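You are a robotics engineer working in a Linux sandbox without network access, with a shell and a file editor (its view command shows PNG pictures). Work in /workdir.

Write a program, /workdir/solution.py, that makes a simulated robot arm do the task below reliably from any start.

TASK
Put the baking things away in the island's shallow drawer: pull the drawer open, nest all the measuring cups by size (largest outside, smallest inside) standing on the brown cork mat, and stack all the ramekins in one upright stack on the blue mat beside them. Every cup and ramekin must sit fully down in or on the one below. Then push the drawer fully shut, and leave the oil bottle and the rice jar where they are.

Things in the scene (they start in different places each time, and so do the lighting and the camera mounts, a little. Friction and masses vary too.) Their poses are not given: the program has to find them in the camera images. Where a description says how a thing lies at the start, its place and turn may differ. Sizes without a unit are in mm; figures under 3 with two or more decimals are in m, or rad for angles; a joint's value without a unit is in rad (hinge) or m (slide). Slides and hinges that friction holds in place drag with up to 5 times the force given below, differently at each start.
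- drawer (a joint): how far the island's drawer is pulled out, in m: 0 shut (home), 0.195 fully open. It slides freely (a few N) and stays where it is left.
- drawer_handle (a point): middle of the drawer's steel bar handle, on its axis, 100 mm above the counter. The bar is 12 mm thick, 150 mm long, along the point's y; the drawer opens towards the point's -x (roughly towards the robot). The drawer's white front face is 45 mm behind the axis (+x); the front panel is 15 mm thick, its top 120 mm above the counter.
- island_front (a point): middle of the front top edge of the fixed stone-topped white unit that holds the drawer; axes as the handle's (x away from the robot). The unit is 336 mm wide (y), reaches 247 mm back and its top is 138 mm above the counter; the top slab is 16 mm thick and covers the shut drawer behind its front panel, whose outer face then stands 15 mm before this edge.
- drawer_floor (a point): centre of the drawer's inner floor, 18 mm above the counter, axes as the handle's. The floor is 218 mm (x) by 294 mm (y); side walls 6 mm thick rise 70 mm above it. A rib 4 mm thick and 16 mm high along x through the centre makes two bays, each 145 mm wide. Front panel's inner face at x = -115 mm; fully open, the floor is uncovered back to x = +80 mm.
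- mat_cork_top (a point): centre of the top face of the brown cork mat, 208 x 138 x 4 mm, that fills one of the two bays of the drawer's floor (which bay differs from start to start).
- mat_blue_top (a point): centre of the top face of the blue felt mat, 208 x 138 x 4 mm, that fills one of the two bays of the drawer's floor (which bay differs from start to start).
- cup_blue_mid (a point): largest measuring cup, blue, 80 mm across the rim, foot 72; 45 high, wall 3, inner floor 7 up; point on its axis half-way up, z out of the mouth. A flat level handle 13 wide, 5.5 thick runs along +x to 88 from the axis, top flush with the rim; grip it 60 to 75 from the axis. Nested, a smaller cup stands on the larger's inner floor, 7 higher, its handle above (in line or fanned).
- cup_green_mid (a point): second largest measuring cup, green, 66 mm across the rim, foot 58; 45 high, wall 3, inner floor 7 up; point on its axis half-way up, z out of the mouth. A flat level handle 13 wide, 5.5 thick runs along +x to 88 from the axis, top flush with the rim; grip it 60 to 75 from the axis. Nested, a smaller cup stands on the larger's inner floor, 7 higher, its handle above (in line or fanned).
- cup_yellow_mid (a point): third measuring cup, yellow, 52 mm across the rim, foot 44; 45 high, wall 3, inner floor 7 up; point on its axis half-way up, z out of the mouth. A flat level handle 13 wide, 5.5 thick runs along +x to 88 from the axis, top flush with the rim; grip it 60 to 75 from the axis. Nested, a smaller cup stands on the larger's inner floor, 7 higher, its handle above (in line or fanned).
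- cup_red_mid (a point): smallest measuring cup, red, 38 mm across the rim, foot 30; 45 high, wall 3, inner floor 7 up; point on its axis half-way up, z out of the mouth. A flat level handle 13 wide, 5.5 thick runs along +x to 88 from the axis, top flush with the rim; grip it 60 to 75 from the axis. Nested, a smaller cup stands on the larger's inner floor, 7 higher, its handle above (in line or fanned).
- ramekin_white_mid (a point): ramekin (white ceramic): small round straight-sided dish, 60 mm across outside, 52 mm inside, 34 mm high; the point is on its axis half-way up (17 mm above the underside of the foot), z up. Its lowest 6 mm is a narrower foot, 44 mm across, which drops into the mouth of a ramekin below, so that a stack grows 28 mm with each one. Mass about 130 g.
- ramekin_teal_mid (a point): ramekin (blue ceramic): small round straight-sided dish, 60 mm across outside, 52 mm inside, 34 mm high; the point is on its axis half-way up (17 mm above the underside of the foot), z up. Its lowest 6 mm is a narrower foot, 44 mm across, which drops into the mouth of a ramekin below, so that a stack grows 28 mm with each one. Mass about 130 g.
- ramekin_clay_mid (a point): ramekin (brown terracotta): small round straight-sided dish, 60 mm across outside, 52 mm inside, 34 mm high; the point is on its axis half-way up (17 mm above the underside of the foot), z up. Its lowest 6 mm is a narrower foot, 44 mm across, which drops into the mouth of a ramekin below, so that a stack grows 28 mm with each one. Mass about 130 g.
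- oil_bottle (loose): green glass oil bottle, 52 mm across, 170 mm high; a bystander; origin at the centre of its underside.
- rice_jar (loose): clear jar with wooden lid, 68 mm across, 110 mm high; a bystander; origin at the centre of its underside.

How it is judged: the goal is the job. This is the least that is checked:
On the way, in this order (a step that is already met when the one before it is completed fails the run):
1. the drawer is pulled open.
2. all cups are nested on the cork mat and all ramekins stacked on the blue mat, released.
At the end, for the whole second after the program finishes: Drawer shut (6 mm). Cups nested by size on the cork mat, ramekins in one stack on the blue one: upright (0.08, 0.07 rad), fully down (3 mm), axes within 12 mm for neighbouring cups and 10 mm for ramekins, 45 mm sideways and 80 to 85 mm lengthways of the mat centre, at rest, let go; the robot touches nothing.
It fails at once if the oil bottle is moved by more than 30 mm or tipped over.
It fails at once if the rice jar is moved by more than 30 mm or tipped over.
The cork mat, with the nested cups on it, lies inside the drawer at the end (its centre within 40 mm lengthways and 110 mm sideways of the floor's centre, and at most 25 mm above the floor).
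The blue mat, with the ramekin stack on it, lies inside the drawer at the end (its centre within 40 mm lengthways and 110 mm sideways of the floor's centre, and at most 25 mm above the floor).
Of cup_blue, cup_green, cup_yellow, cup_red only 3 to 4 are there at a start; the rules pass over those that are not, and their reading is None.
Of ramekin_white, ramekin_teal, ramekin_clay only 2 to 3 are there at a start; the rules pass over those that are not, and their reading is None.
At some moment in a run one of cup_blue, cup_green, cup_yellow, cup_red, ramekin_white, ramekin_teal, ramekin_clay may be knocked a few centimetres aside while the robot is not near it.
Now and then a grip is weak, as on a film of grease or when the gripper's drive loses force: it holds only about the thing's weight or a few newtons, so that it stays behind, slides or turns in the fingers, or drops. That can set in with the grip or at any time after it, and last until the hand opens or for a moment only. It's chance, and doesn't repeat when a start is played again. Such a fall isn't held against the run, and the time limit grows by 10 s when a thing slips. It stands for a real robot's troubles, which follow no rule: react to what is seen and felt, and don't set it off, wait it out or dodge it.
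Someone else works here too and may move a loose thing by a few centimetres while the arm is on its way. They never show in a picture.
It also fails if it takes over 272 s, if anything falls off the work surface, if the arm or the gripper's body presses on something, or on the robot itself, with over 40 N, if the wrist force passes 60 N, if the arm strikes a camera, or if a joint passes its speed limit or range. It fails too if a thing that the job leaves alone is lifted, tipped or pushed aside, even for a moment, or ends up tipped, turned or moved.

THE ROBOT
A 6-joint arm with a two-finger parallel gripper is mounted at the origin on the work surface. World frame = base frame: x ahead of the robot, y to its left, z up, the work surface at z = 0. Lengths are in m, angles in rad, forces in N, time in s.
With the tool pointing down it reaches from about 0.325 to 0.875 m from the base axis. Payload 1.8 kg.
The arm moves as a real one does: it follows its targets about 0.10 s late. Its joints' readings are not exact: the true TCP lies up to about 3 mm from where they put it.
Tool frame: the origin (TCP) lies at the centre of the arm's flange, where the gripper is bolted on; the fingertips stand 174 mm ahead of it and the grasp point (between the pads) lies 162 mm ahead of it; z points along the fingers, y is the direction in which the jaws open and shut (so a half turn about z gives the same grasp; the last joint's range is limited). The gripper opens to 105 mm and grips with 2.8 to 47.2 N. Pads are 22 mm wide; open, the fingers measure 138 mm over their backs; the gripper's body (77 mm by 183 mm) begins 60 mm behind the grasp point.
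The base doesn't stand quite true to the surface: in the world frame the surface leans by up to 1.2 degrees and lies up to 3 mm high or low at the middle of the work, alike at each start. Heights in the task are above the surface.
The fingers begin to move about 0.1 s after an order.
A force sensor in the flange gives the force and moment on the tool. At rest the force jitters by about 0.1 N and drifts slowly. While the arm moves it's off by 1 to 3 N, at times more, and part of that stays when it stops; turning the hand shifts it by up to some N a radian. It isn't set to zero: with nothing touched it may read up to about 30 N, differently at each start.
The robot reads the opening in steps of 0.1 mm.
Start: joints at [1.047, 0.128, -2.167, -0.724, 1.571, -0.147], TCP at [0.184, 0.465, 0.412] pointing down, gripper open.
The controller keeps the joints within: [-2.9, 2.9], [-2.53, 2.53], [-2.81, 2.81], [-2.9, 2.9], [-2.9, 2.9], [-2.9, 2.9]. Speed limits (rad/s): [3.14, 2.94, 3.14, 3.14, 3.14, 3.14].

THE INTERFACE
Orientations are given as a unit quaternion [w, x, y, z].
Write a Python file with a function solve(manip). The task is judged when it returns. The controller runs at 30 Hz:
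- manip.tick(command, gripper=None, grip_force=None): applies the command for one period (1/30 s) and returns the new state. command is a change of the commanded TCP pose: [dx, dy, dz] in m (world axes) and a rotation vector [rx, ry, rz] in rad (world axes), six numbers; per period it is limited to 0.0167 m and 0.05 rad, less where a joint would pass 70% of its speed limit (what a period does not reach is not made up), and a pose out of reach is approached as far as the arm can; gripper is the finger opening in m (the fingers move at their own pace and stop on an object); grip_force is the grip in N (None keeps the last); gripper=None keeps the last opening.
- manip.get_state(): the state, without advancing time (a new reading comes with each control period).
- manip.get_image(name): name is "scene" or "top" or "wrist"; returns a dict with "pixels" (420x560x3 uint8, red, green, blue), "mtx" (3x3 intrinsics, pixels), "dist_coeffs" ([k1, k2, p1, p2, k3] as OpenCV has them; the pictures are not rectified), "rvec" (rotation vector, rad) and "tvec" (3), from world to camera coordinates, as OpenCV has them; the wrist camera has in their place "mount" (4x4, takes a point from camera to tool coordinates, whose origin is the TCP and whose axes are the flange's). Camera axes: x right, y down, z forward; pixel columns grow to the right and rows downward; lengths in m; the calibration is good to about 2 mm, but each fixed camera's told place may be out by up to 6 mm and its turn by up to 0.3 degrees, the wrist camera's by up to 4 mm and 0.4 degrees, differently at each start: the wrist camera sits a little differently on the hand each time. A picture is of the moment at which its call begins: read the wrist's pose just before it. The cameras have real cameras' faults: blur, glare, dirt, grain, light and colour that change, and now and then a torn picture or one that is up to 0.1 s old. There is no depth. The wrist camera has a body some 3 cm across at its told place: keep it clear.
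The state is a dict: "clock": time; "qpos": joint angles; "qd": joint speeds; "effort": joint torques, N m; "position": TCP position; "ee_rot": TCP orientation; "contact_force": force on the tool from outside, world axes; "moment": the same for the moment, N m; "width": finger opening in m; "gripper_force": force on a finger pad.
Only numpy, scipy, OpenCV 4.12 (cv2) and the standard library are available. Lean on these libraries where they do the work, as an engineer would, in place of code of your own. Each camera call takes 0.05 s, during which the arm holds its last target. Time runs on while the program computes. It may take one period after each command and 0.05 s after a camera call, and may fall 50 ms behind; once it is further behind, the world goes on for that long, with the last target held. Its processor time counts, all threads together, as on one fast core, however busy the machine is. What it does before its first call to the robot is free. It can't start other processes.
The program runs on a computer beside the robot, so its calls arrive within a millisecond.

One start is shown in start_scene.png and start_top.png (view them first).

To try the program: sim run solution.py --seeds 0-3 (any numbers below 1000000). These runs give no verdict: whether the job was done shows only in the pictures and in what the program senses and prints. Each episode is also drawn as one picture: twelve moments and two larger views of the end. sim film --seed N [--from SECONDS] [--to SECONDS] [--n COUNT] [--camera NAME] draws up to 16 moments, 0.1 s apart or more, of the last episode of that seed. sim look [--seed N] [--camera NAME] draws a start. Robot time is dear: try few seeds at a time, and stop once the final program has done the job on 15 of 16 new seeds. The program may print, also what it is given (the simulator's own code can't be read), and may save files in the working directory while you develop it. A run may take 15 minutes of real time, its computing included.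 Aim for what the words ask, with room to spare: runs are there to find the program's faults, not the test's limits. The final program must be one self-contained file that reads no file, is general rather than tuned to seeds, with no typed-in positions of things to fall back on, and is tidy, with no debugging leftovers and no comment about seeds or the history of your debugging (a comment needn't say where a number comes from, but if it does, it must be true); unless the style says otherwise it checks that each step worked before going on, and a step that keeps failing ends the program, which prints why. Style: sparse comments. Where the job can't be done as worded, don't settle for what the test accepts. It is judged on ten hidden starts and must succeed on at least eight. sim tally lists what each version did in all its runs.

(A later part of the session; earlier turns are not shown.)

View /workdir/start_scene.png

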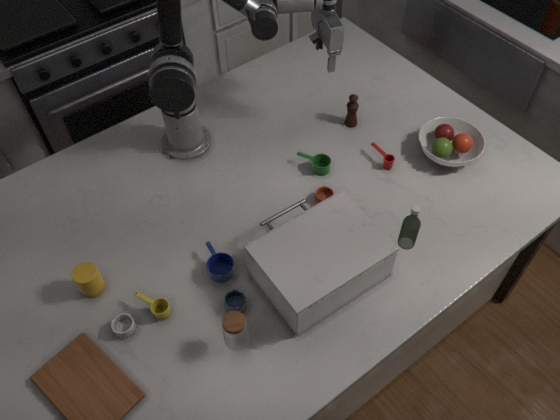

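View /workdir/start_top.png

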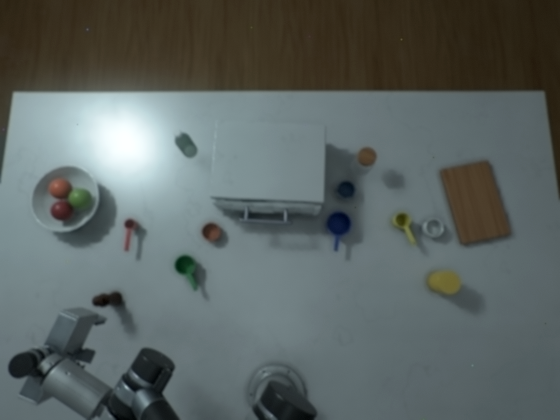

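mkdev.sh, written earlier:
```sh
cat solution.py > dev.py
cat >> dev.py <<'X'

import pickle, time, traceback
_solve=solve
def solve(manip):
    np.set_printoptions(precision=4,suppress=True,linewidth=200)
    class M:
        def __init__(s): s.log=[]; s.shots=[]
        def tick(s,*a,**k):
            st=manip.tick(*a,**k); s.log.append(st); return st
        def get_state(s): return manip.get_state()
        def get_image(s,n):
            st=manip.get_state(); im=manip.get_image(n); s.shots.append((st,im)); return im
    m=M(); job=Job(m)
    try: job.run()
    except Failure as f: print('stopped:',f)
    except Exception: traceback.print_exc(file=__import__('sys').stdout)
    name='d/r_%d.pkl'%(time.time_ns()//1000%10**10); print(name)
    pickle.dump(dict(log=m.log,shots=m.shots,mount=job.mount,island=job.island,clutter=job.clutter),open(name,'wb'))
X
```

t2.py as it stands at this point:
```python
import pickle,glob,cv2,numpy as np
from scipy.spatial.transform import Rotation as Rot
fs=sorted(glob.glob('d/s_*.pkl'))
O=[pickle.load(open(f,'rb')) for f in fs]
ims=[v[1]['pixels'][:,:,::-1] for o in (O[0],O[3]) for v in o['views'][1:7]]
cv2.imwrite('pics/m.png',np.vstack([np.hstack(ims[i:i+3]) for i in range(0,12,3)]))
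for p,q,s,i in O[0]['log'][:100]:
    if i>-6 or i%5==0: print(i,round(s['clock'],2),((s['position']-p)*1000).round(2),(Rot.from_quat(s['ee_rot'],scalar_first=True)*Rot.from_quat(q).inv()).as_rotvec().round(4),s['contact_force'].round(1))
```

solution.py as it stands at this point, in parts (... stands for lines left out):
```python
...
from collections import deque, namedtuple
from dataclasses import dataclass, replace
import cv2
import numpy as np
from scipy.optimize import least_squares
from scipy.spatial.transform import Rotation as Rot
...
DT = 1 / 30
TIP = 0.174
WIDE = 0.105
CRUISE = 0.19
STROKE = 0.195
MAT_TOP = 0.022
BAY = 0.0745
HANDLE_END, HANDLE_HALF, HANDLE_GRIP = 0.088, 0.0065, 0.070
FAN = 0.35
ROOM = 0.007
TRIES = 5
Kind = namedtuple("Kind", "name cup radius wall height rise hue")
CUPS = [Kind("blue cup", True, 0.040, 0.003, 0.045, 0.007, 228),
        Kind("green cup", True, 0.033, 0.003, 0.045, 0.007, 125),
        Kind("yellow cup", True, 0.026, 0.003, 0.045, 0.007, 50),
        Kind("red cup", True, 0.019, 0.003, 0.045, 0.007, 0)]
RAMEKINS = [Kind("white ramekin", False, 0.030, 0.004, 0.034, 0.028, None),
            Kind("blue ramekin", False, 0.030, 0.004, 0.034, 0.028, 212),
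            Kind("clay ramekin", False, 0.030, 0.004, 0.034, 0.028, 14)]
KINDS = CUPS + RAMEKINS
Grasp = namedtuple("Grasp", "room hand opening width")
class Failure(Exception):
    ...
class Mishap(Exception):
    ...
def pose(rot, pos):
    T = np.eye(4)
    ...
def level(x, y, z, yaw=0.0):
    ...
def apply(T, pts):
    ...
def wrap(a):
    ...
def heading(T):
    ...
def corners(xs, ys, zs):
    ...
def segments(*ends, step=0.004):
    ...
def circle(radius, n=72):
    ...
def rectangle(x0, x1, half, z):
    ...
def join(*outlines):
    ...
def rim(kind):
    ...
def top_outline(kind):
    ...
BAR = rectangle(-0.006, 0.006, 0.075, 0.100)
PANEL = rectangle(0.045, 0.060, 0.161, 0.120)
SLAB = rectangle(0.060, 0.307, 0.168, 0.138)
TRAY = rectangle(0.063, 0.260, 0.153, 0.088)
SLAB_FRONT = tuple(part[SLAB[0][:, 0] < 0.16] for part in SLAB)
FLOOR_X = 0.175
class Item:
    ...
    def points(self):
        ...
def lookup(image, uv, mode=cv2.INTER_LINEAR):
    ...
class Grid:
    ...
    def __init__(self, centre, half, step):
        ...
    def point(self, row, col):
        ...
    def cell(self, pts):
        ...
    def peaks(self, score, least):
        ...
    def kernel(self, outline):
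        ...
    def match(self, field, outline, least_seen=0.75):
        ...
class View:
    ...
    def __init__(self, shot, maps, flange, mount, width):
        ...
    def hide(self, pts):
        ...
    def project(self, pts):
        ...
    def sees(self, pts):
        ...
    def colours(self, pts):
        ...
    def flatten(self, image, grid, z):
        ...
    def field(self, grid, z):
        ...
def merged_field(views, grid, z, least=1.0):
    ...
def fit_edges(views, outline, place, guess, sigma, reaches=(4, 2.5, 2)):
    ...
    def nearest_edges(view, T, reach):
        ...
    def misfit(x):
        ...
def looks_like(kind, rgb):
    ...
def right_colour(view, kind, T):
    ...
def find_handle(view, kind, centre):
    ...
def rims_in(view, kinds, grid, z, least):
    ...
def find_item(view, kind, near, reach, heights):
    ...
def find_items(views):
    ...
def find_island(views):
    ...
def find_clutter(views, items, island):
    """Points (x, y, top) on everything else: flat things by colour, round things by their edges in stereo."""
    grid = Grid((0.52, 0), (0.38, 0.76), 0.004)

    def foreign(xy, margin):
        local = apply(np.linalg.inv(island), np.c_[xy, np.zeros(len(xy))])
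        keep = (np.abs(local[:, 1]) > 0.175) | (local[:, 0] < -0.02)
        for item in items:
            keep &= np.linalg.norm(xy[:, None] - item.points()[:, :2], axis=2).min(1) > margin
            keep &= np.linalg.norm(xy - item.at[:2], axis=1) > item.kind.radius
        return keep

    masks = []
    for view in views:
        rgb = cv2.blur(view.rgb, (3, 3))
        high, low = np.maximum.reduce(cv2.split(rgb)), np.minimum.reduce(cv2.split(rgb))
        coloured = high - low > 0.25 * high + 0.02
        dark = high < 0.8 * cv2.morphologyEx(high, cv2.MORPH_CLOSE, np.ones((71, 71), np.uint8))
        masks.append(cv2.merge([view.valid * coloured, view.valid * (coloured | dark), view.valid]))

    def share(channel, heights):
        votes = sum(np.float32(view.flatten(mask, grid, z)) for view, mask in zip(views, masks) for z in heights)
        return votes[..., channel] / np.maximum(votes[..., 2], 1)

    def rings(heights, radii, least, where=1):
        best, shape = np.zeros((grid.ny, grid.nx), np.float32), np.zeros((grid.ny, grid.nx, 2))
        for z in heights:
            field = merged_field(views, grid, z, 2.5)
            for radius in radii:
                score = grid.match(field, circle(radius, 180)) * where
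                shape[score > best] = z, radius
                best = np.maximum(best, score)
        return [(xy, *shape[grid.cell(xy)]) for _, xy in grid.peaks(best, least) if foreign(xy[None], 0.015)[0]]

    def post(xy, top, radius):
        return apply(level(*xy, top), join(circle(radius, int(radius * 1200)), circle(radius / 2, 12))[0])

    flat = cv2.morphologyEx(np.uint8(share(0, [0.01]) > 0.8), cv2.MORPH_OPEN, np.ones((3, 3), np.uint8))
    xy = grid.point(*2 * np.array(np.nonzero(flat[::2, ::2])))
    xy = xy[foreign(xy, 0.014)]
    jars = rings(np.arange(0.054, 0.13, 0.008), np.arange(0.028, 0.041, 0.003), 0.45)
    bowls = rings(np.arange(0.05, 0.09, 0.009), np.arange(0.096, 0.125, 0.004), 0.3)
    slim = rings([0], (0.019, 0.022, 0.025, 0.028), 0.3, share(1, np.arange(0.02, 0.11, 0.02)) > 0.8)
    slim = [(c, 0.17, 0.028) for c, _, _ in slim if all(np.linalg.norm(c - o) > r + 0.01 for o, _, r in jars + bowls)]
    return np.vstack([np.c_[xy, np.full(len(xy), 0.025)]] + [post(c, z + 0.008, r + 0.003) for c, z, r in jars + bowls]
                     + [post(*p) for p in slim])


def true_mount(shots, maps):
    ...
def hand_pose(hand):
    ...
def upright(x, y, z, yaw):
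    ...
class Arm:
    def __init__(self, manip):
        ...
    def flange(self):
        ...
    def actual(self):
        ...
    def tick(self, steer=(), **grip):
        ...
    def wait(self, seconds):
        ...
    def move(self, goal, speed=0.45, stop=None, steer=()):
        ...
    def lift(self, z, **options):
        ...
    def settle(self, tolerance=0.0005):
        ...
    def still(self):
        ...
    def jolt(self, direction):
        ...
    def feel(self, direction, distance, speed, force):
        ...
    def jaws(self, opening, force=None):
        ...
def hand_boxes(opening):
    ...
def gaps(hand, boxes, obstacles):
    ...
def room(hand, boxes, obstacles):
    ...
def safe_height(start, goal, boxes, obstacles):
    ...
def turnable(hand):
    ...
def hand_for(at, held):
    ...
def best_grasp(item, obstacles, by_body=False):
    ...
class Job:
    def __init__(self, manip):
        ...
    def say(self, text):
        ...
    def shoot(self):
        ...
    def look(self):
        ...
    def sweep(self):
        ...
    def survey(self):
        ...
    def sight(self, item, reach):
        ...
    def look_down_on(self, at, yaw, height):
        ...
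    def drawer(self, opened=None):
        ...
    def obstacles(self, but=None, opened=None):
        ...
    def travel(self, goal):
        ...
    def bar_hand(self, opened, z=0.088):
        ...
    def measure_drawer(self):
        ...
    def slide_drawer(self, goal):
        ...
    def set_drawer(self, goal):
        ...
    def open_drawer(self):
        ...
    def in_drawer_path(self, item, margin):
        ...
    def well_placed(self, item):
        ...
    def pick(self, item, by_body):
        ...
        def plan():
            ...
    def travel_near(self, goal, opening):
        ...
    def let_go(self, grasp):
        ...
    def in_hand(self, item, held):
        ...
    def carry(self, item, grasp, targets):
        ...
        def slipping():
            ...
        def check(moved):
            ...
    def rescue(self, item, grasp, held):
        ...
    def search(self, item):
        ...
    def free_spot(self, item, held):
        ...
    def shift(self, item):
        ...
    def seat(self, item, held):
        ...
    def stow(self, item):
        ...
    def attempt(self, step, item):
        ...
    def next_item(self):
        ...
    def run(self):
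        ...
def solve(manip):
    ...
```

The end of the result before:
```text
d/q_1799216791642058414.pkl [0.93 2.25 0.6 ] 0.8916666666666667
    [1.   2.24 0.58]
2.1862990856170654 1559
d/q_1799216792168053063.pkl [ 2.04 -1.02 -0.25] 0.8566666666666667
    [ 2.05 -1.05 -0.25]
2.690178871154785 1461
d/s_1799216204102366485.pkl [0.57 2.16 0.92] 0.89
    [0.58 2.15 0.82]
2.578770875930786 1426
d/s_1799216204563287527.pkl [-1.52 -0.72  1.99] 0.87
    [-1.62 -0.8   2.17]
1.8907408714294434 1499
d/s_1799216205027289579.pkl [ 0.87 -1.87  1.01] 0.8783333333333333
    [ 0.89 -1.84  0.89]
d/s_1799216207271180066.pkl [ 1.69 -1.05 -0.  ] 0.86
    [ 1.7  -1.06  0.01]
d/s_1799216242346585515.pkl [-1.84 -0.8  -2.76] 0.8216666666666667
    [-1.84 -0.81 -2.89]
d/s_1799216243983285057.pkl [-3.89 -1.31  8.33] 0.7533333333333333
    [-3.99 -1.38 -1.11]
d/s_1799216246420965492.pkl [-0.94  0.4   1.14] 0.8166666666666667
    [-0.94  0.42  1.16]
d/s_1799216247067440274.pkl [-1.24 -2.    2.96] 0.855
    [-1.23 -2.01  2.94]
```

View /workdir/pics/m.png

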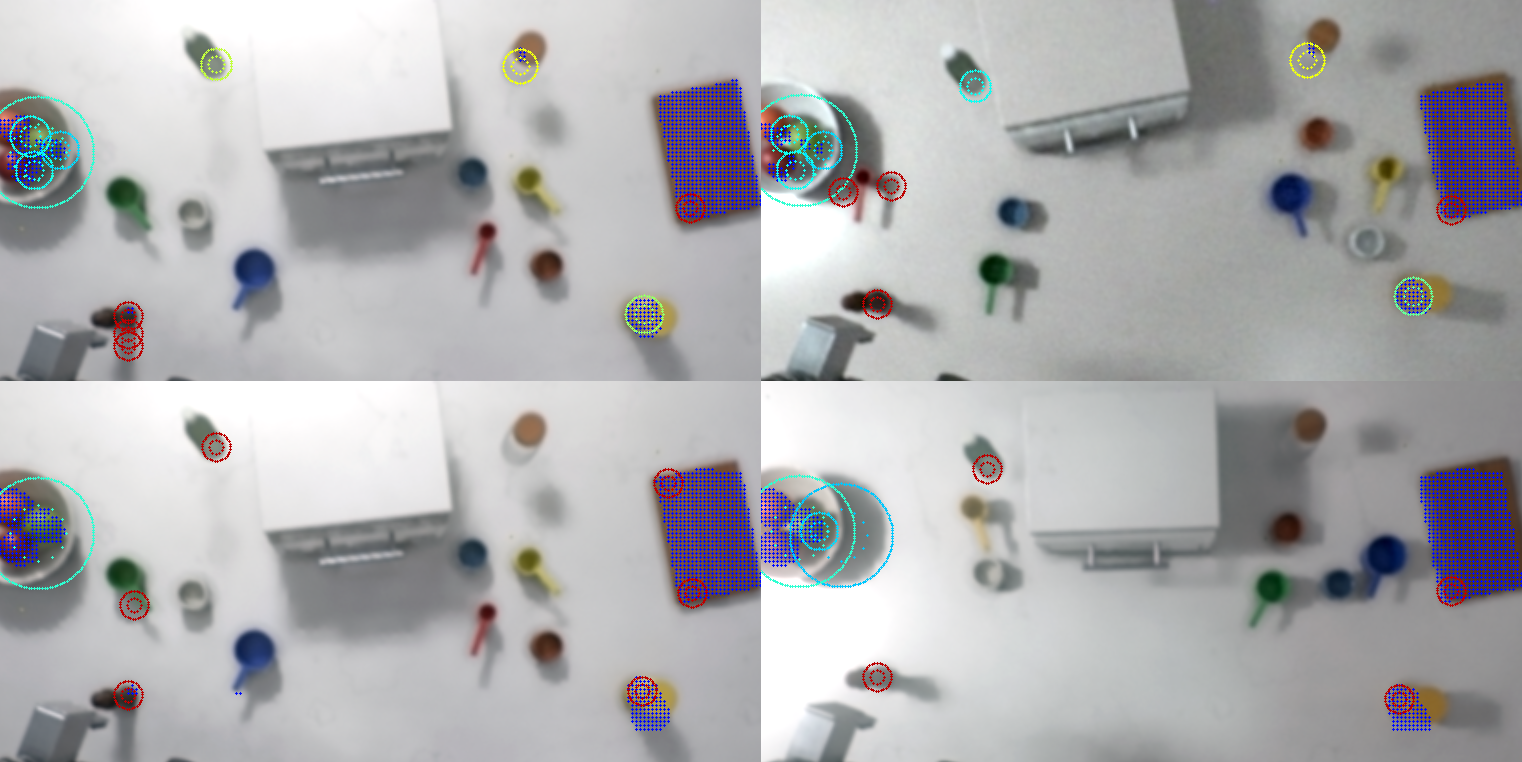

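```bash
cd /workdir; python3 - <<'E'
s=open('solution.py').read()
s=s.replace("if foreign(xy[None], 0.015)[0]]","if foreign(xy[None], 0.027)[0]]")
s=s.replace('''    slim = rings([0], (0.019, 0.022, 0.025, 0.028), 0.3, share(1, np.arange(0.02, 0.11, 0.02)) > 0.8)
''','''    wide = cv2.dilate(cv2.erode(flat, np.ones((23, 23), np.uint8)), np.ones((35, 35), np.uint8))
    slim = rings([0], (0.019, 0.022, 0.025, 0.028), 0.33, (share(1, np.arange(0.02, 0.11, 0.02)) > 0.85) & (wide == 0))
''').replace("for o, _, r in jars + bowls)]","for o, _, r in jars + bowls if r > 0.032)]")
open('solution.py','w').write(s)
E
sh mkdev.sh; time sim run dev.py --seeds 2-3
```

```text
seed 2: ran (87.92 s, 1.67 s of it while the program computed)
  peaks (forces smoothed over 0.04 s; joint_speed as a share of its limit): {'wrist_N': 28.76, 'joint_speed': 0.57}; upsets: ['cup_blue was moved 19 mm at 41.1 s', 'ramekin_clay knocked at 53.3 s']
  printed:
      14.7 s  found white ramekin, blue cup, clay ramekin, blue ramekin, yellow cup, red cup, green cup
      27.3 s  moved the blue ramekin out of the way (np.float64(-8.429091311617717e-05), array([ 0.0026,  0.0003,  0.0237, -0.5014]))
      38.2 s  drawer is 193 mm out
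      52.5 s  white ramekin is put away; seen-felt [   1.     0.2    0.4 -226.9] below None (np.float64(-0.0032003461089328833), array([0.0018, 0.0002, 0.0258, 0.0357]))
      65.8 s  clay ramekin is put away; seen-felt [   1.8   -1.2   -0.3 -663.4] below [ 4.7 -1.6 26.8  0. ] (np.float64(-0.0007802558055694103), array([0.0018, 0.0003, 0.0225, 0.4723]))
      78.7 s  blue ramekin is put away; seen-felt [  -0.4   -1.1    0.2 1512.2] below [-1.2 -0.3 29.4 -0.1] (np.float64(0.0014707883903608276), array([-0.0012,  0.0002,  0.0189, -1.7035]))
      85.1 s  RESCUE width 0.01258 was 0.01258 force 34.961097836494446
    stopped: slip
    d/r_7614517446.pkl
seed 3: ran (56.37 s, 1.73 s of it while the program computed)
  peaks (forces smoothed over 0.04 s; joint_speed as a share of its limit): {'wrist_N': 31.6, 'joint_speed': 0.46}; upsets: ['cup_blue was moved 25 mm at 29.5 s', 'ramekin_clay knocked at 42.5 s']
  printed:
      14.7 s  found blue cup, green cup, clay ramekin, yellow cup, blue ramekin, white ramekin
      27.5 s  drawer is 194 mm out
      41.4 s  clay ramekin is put away; seen-felt [   1.1   -0.1   -0.2 -453.8] below None (np.float64(-0.0029739141693605753), array([0.0018, 0.0004, 0.0243, 0.432 ]))
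      53.2 s  odd landing (np.float64(0.006344696466710792), array([-0.0007,  0.0004,  0.0227,  1.0515]))
    stopped: cannot see the blue ramekin in the drawer
    d/r_7549013995.pkl
seed 2 drawn, picture: /workdir/pics/film_24_2.png
seed 3 drawn, picture: /workdir/pics/film_24_3.png
2 run

real	2m47.813s
user	0m0.054s
sys	0m0.037s
```

```bash
cd /workdir; cat > shots.py <<'E'
import pickle,sys,cv2,numpy as np
o=pickle.load(open(sys.argv[1],'rb')); t0,t1=float(sys.argv[2]),float(sys.argv[3]); st=int(sys.argv[4]) if len(sys.argv)>4 else 1
ims=[]
for i,(s,sh) in enumerate(o['shots']):
    if t0<=s['clock']<=t1:
        im=sh['pixels'][:,:,::-1].copy(); cv2.putText(im,'%d t=%.1f w=%.1f z=%.0f'%(i,s['clock'],s['width']*1000,s['position'][2]*1000-174),(5,412),0,.6,(0,255,255),2); ims.append(im)
ims=ims[::st][:12]
while len(ims)%3: ims.append(0*ims[0])
cv2.imwrite(sys.argv[5] if len(sys.argv)>5 else 'pics/m.png',np.vstack([np.hstack(ims[i:i+3]) for i in range(0,len(ims),3)]))
E
python3 shots.py d/r_7614517446.pkl 68 86.0; python3 shots.py d/r_7549013995.pkl 39 57 1 pics/m2.png
```

View /workdir/pics/m.png

View /workdir/pics/m2.png

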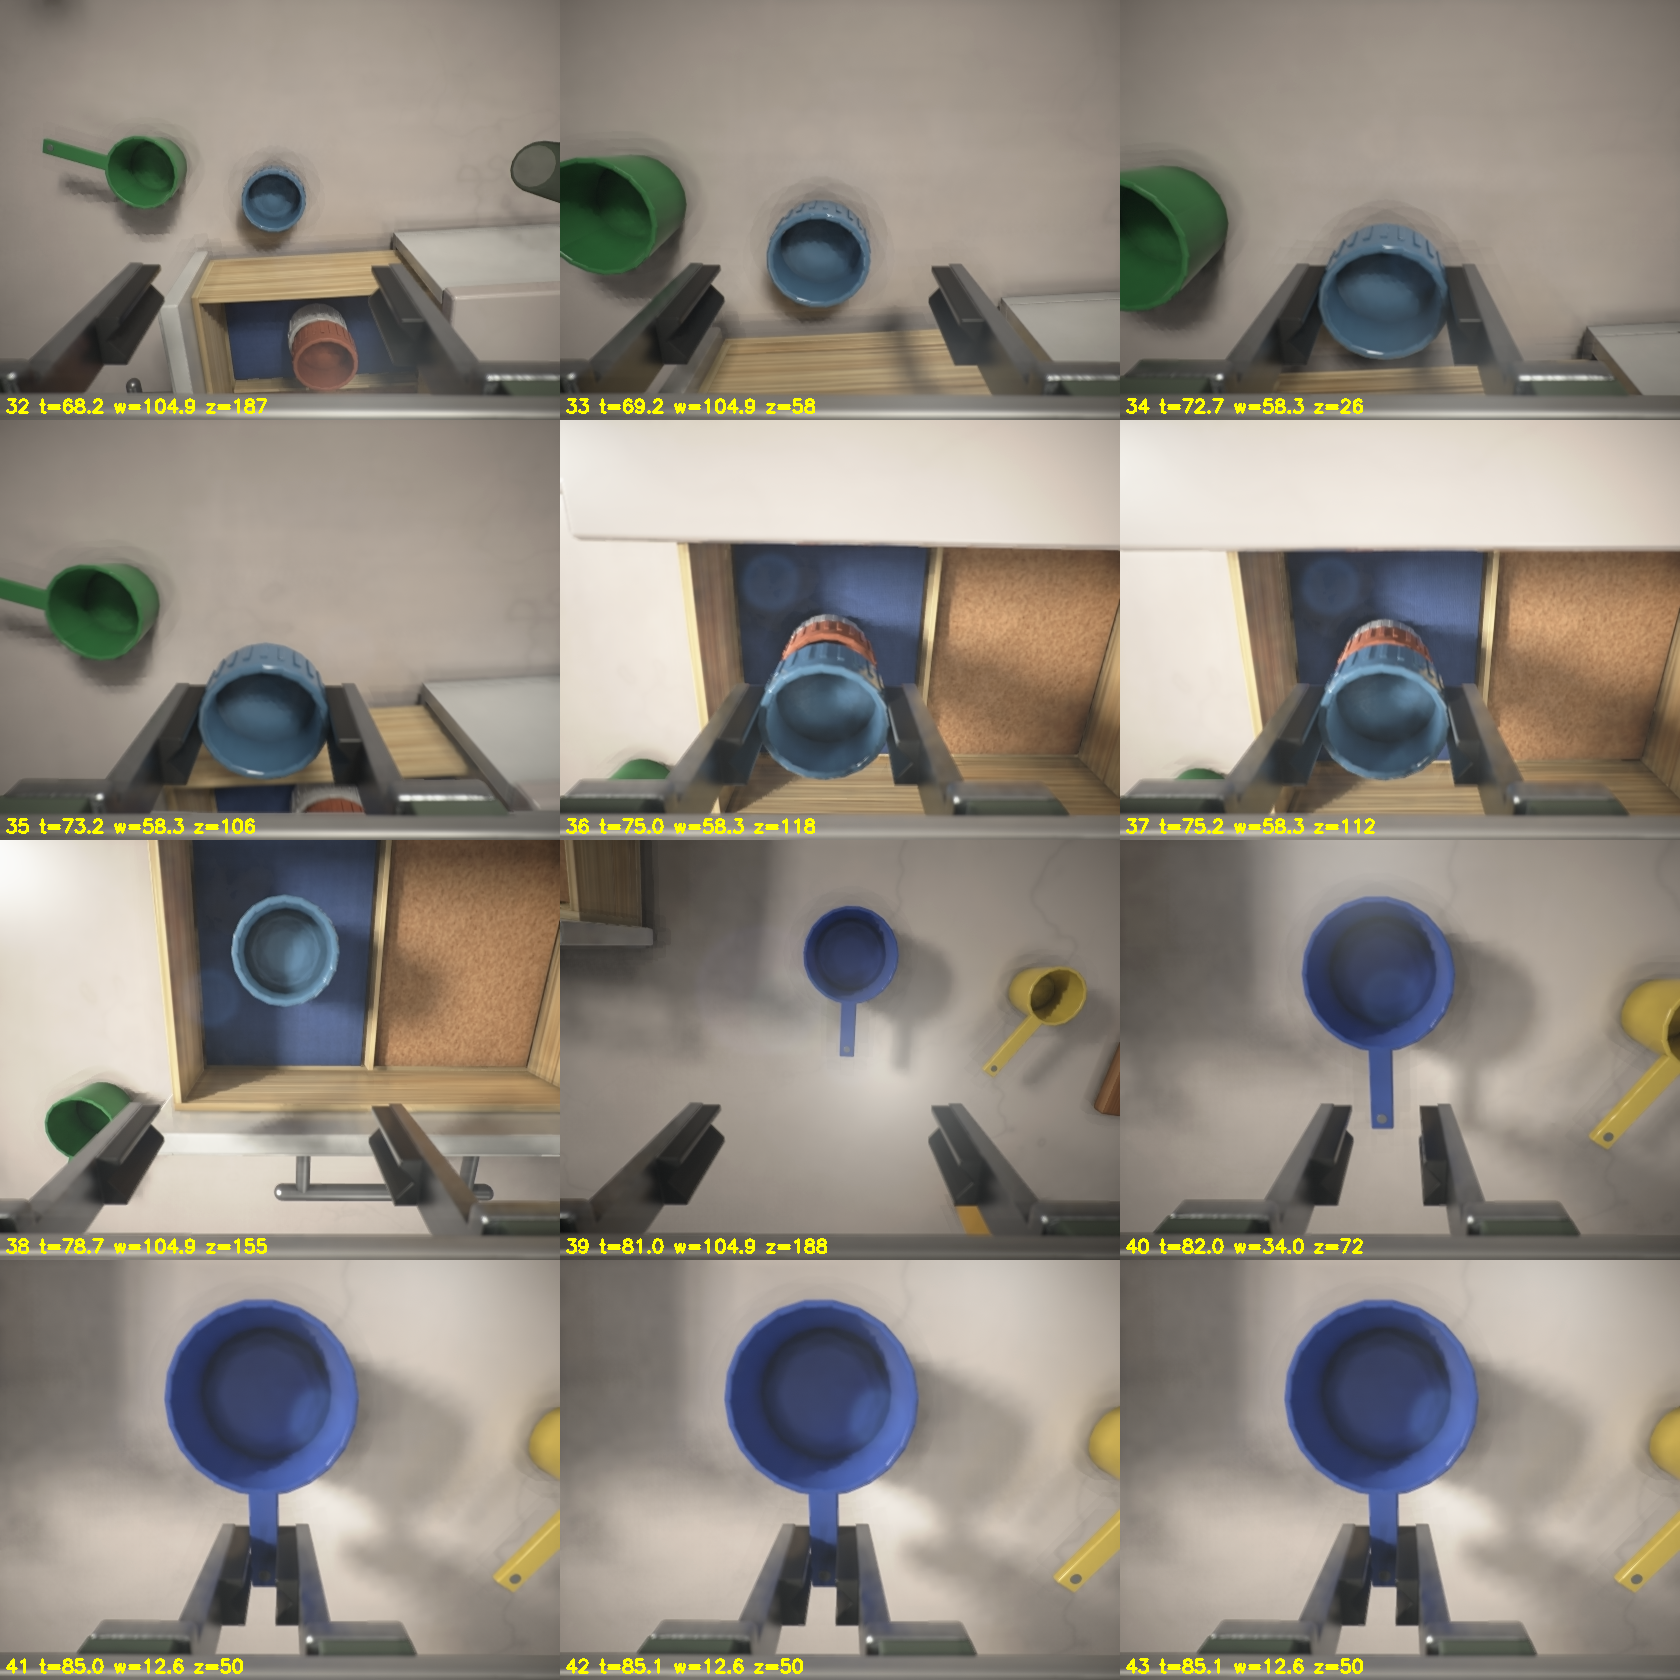

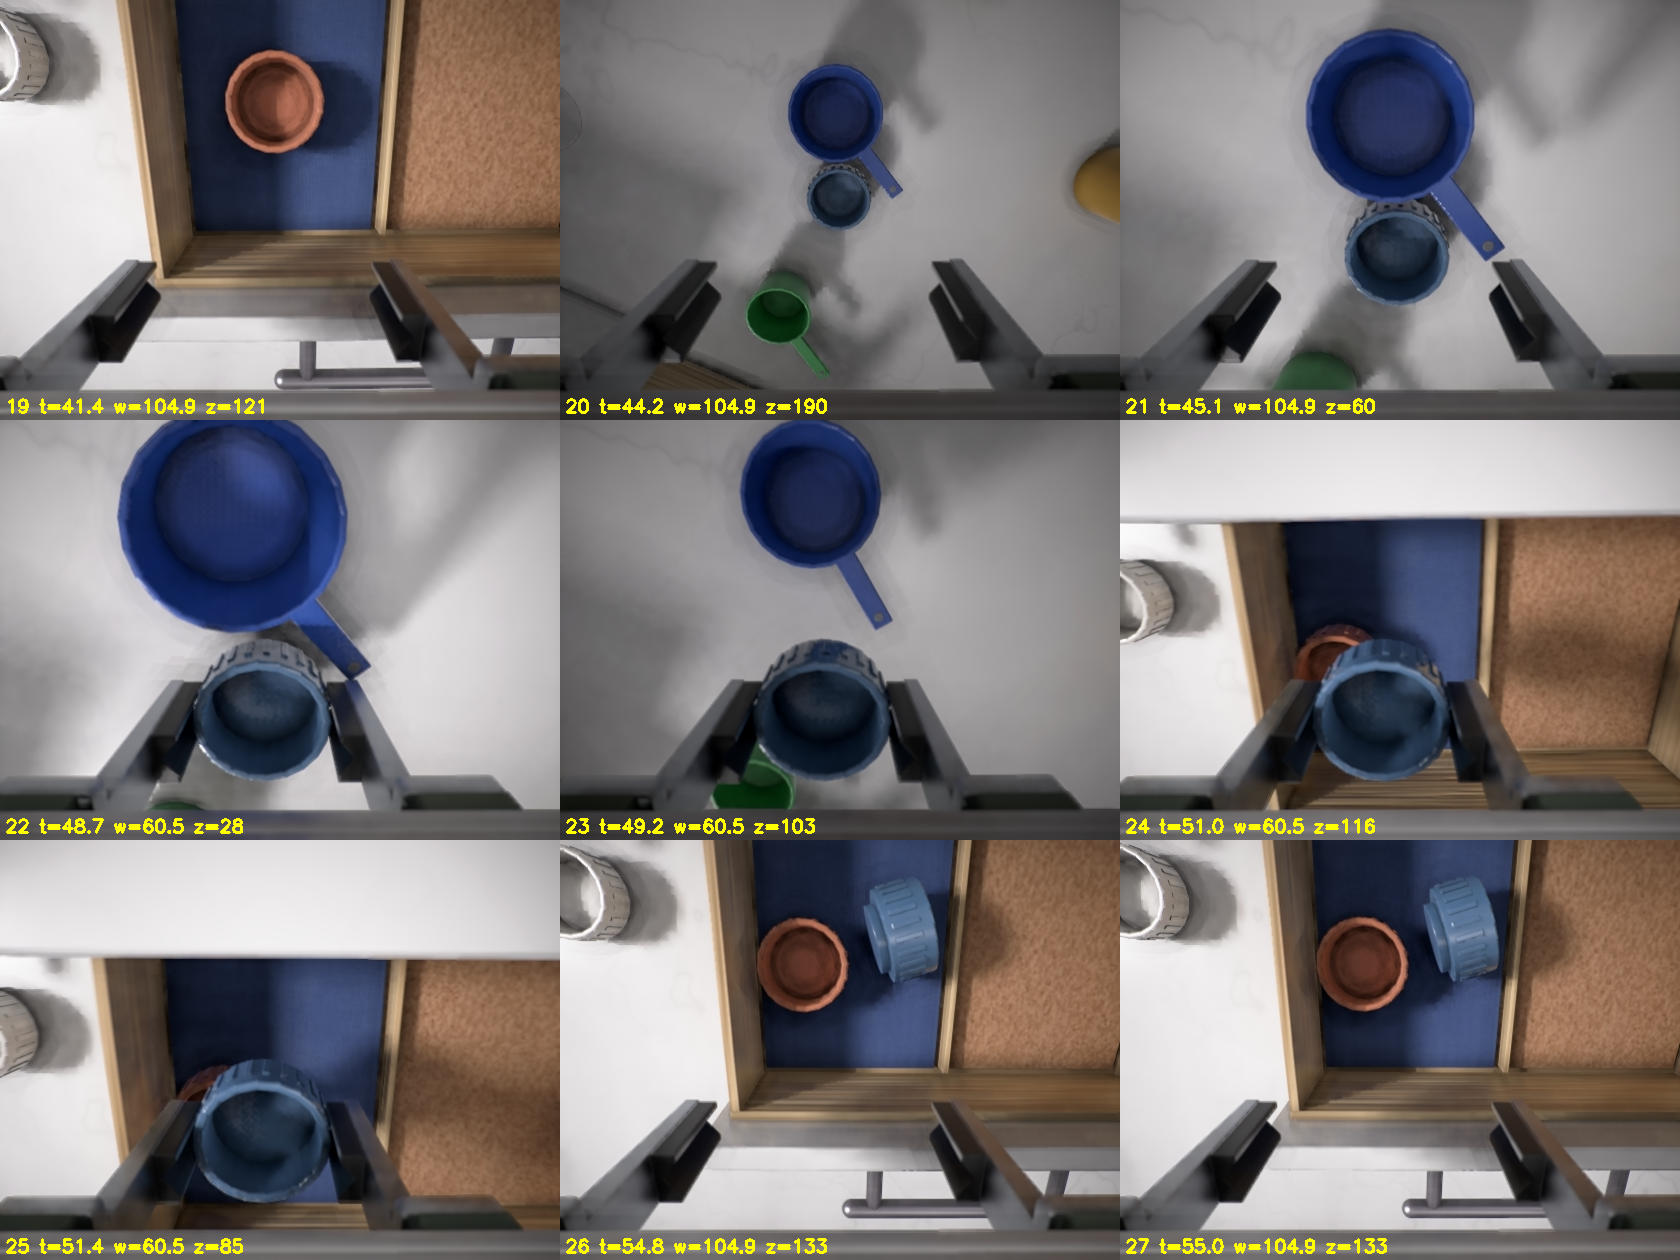

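```bash
cd /workdir; cat > ld.py <<'E'
import pickle,glob,time
from solution import *
np.set_printoptions(precision=1,suppress=True,linewidth=170)
def fl(s): return pose(Rot.from_quat(s['ee_rot'],scalar_first=True),s['position'])
class Run:
    def __init__(s,f):
        s.o=pickle.load(open(f,'rb')); sh=s.o['shots'][0][1]
        s.maps=cv2.initUndistortRectifyMap(sh['mtx'],sh['dist_coeffs'],None,sh['mtx'],(560,420),cv2.CV_32FC1)
    def view(s,i,hand=False):
        st,sh=s.o['shots'][i]; return View(sh,s.maps,hand_pose(np.zeros(6)) if hand else fl(st),s.o['mount'],st['width'])
    def tip(s,i): return apply(fl(s.o['shots'][i][0]),[0,0,TIP])
def crop(v,T,ol,size=400,txt=''):
    uv=v.project(apply(T,ol[0])); c=(uv.max(0)+uv.min(0))/2; k=size/(np.ptp(uv,axis=0).max()*1.35)
    A=np.array([[k,0,size/2-k*c[0]],[0,k,size/2-k*c[1]]])
    im=cv2.warpAffine(np.uint8(np.clip(v.rgb**.7*230,0,255)),A,(size,size),flags=cv2.INTER_CUBIC)[...,::-1].copy()
    for u in uv@A[:,:2].T+A[:,2]: cv2.circle(im,tuple(np.int32(u+.5)),1,(0,255,0),-1)
    cv2.putText(im,txt,(3,14),0,.5,(0,0,255),1); return im
def sheet(ims,n=4,f='pics/m.png'):
    ims=list(ims)
    while len(ims)%n: ims.append(0*ims[0])
    cv2.imwrite(f,np.vstack([np.hstack(ims[i:i+n]) for i in range(0,len(ims),n)]))
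E
cat > t11.py <<'E'
from ld import *
r=Run('d/r_7614517446.pkl'); out=[]
for k,i0 in((0,18),(2,25),(1,32)):
    kind=RAMEKINS[k]
    for i in range(i0,i0+7):
        hand=1<i-i0<6
        v=r.view(i,hand)
        if hand: at=find_item(v,kind,[0,0],.008,[.021,.016])
        elif i-i0<2: at=find_item(v,kind,r.tip(i),.07,[.034,.027,.041])
        else: at=find_item(v,kind,v.camera[:3,3],.02,[.056+.028*[0,2,1][k]])
        print(i,r.tip(i)*1000,None if at is None else at*1000)
        if at is not None and i-i0 in(1,2,5,6): out.append(crop(v,level(*at),rim(kind),txt=str(at[:3]*1000)))
sheet(out)
E
python3 t11.py
```

View /workdir/pics/m.png

```text
18 [ 413.4 -440.3  193. ] [ 408.  -439.9   29.2    0. ]
19 [ 411.8 -439.    59.2] [ 407.7 -439.3   31.3    0. ]
20 [ 409.1 -439.5   19.7] [-4.3  1.3 15.5 -0.1]
21 [ 408.1 -441.8  133.2] [-4.3  1.1 15.5 -0.1]
22 [529.5 133.3 141.4] [12.2  0.2 15.5 -0. ]
23 [532.4 137.   40.1] [12.1 -1.2 15.1  0. ]
24 [448.4 127.2 118.8] [533.6 138.3  55.2   0.1]
25 [ 627.5 -338.3  188.1] [ 592.3 -305.1   28.6    0. ]
26 [ 596.8 -304.8   57.6] [ 591.8 -305.9   31.2    0. ]
27 [ 593.8 -302.7   25.2] [ 1.3  0.3 21.4 -0. ]
28 [ 591.2 -306.4  104.4] [ 1.3  0.5 21.6 -0. ]
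29 [531.2 126.6 113.6] [ 1.5  0.2 21.7  0. ]
30 [538.1 133.8  89.3] [ 1.8  0.3 22.5  0. ]
31 [452.1 131.4 125.9] [538.3 136.7  81.6  -0. ]
32 [472.9 269.5 186.6] [472.2 270.6  31.1  -0.1]
33 [477.1 271.6  58.3] [471.5 270.3  31.8   0.1]
34 [472.6 273.6  26.5] [-1.4 -0.  18.2 -0. ]
35 [470.7 269.5 106.2] [-1.7 -0.  17.6 -0. ]
36 [542.1 138.3 118.1] [-1.3  0.2 18.5  0. ]
37 [544.6 136.8 112.4] [-1.2  0.2 18.9 -0. ]
38 [455.2 130.1 155.4] [537.1 136.4 111.3  -0. ]
```

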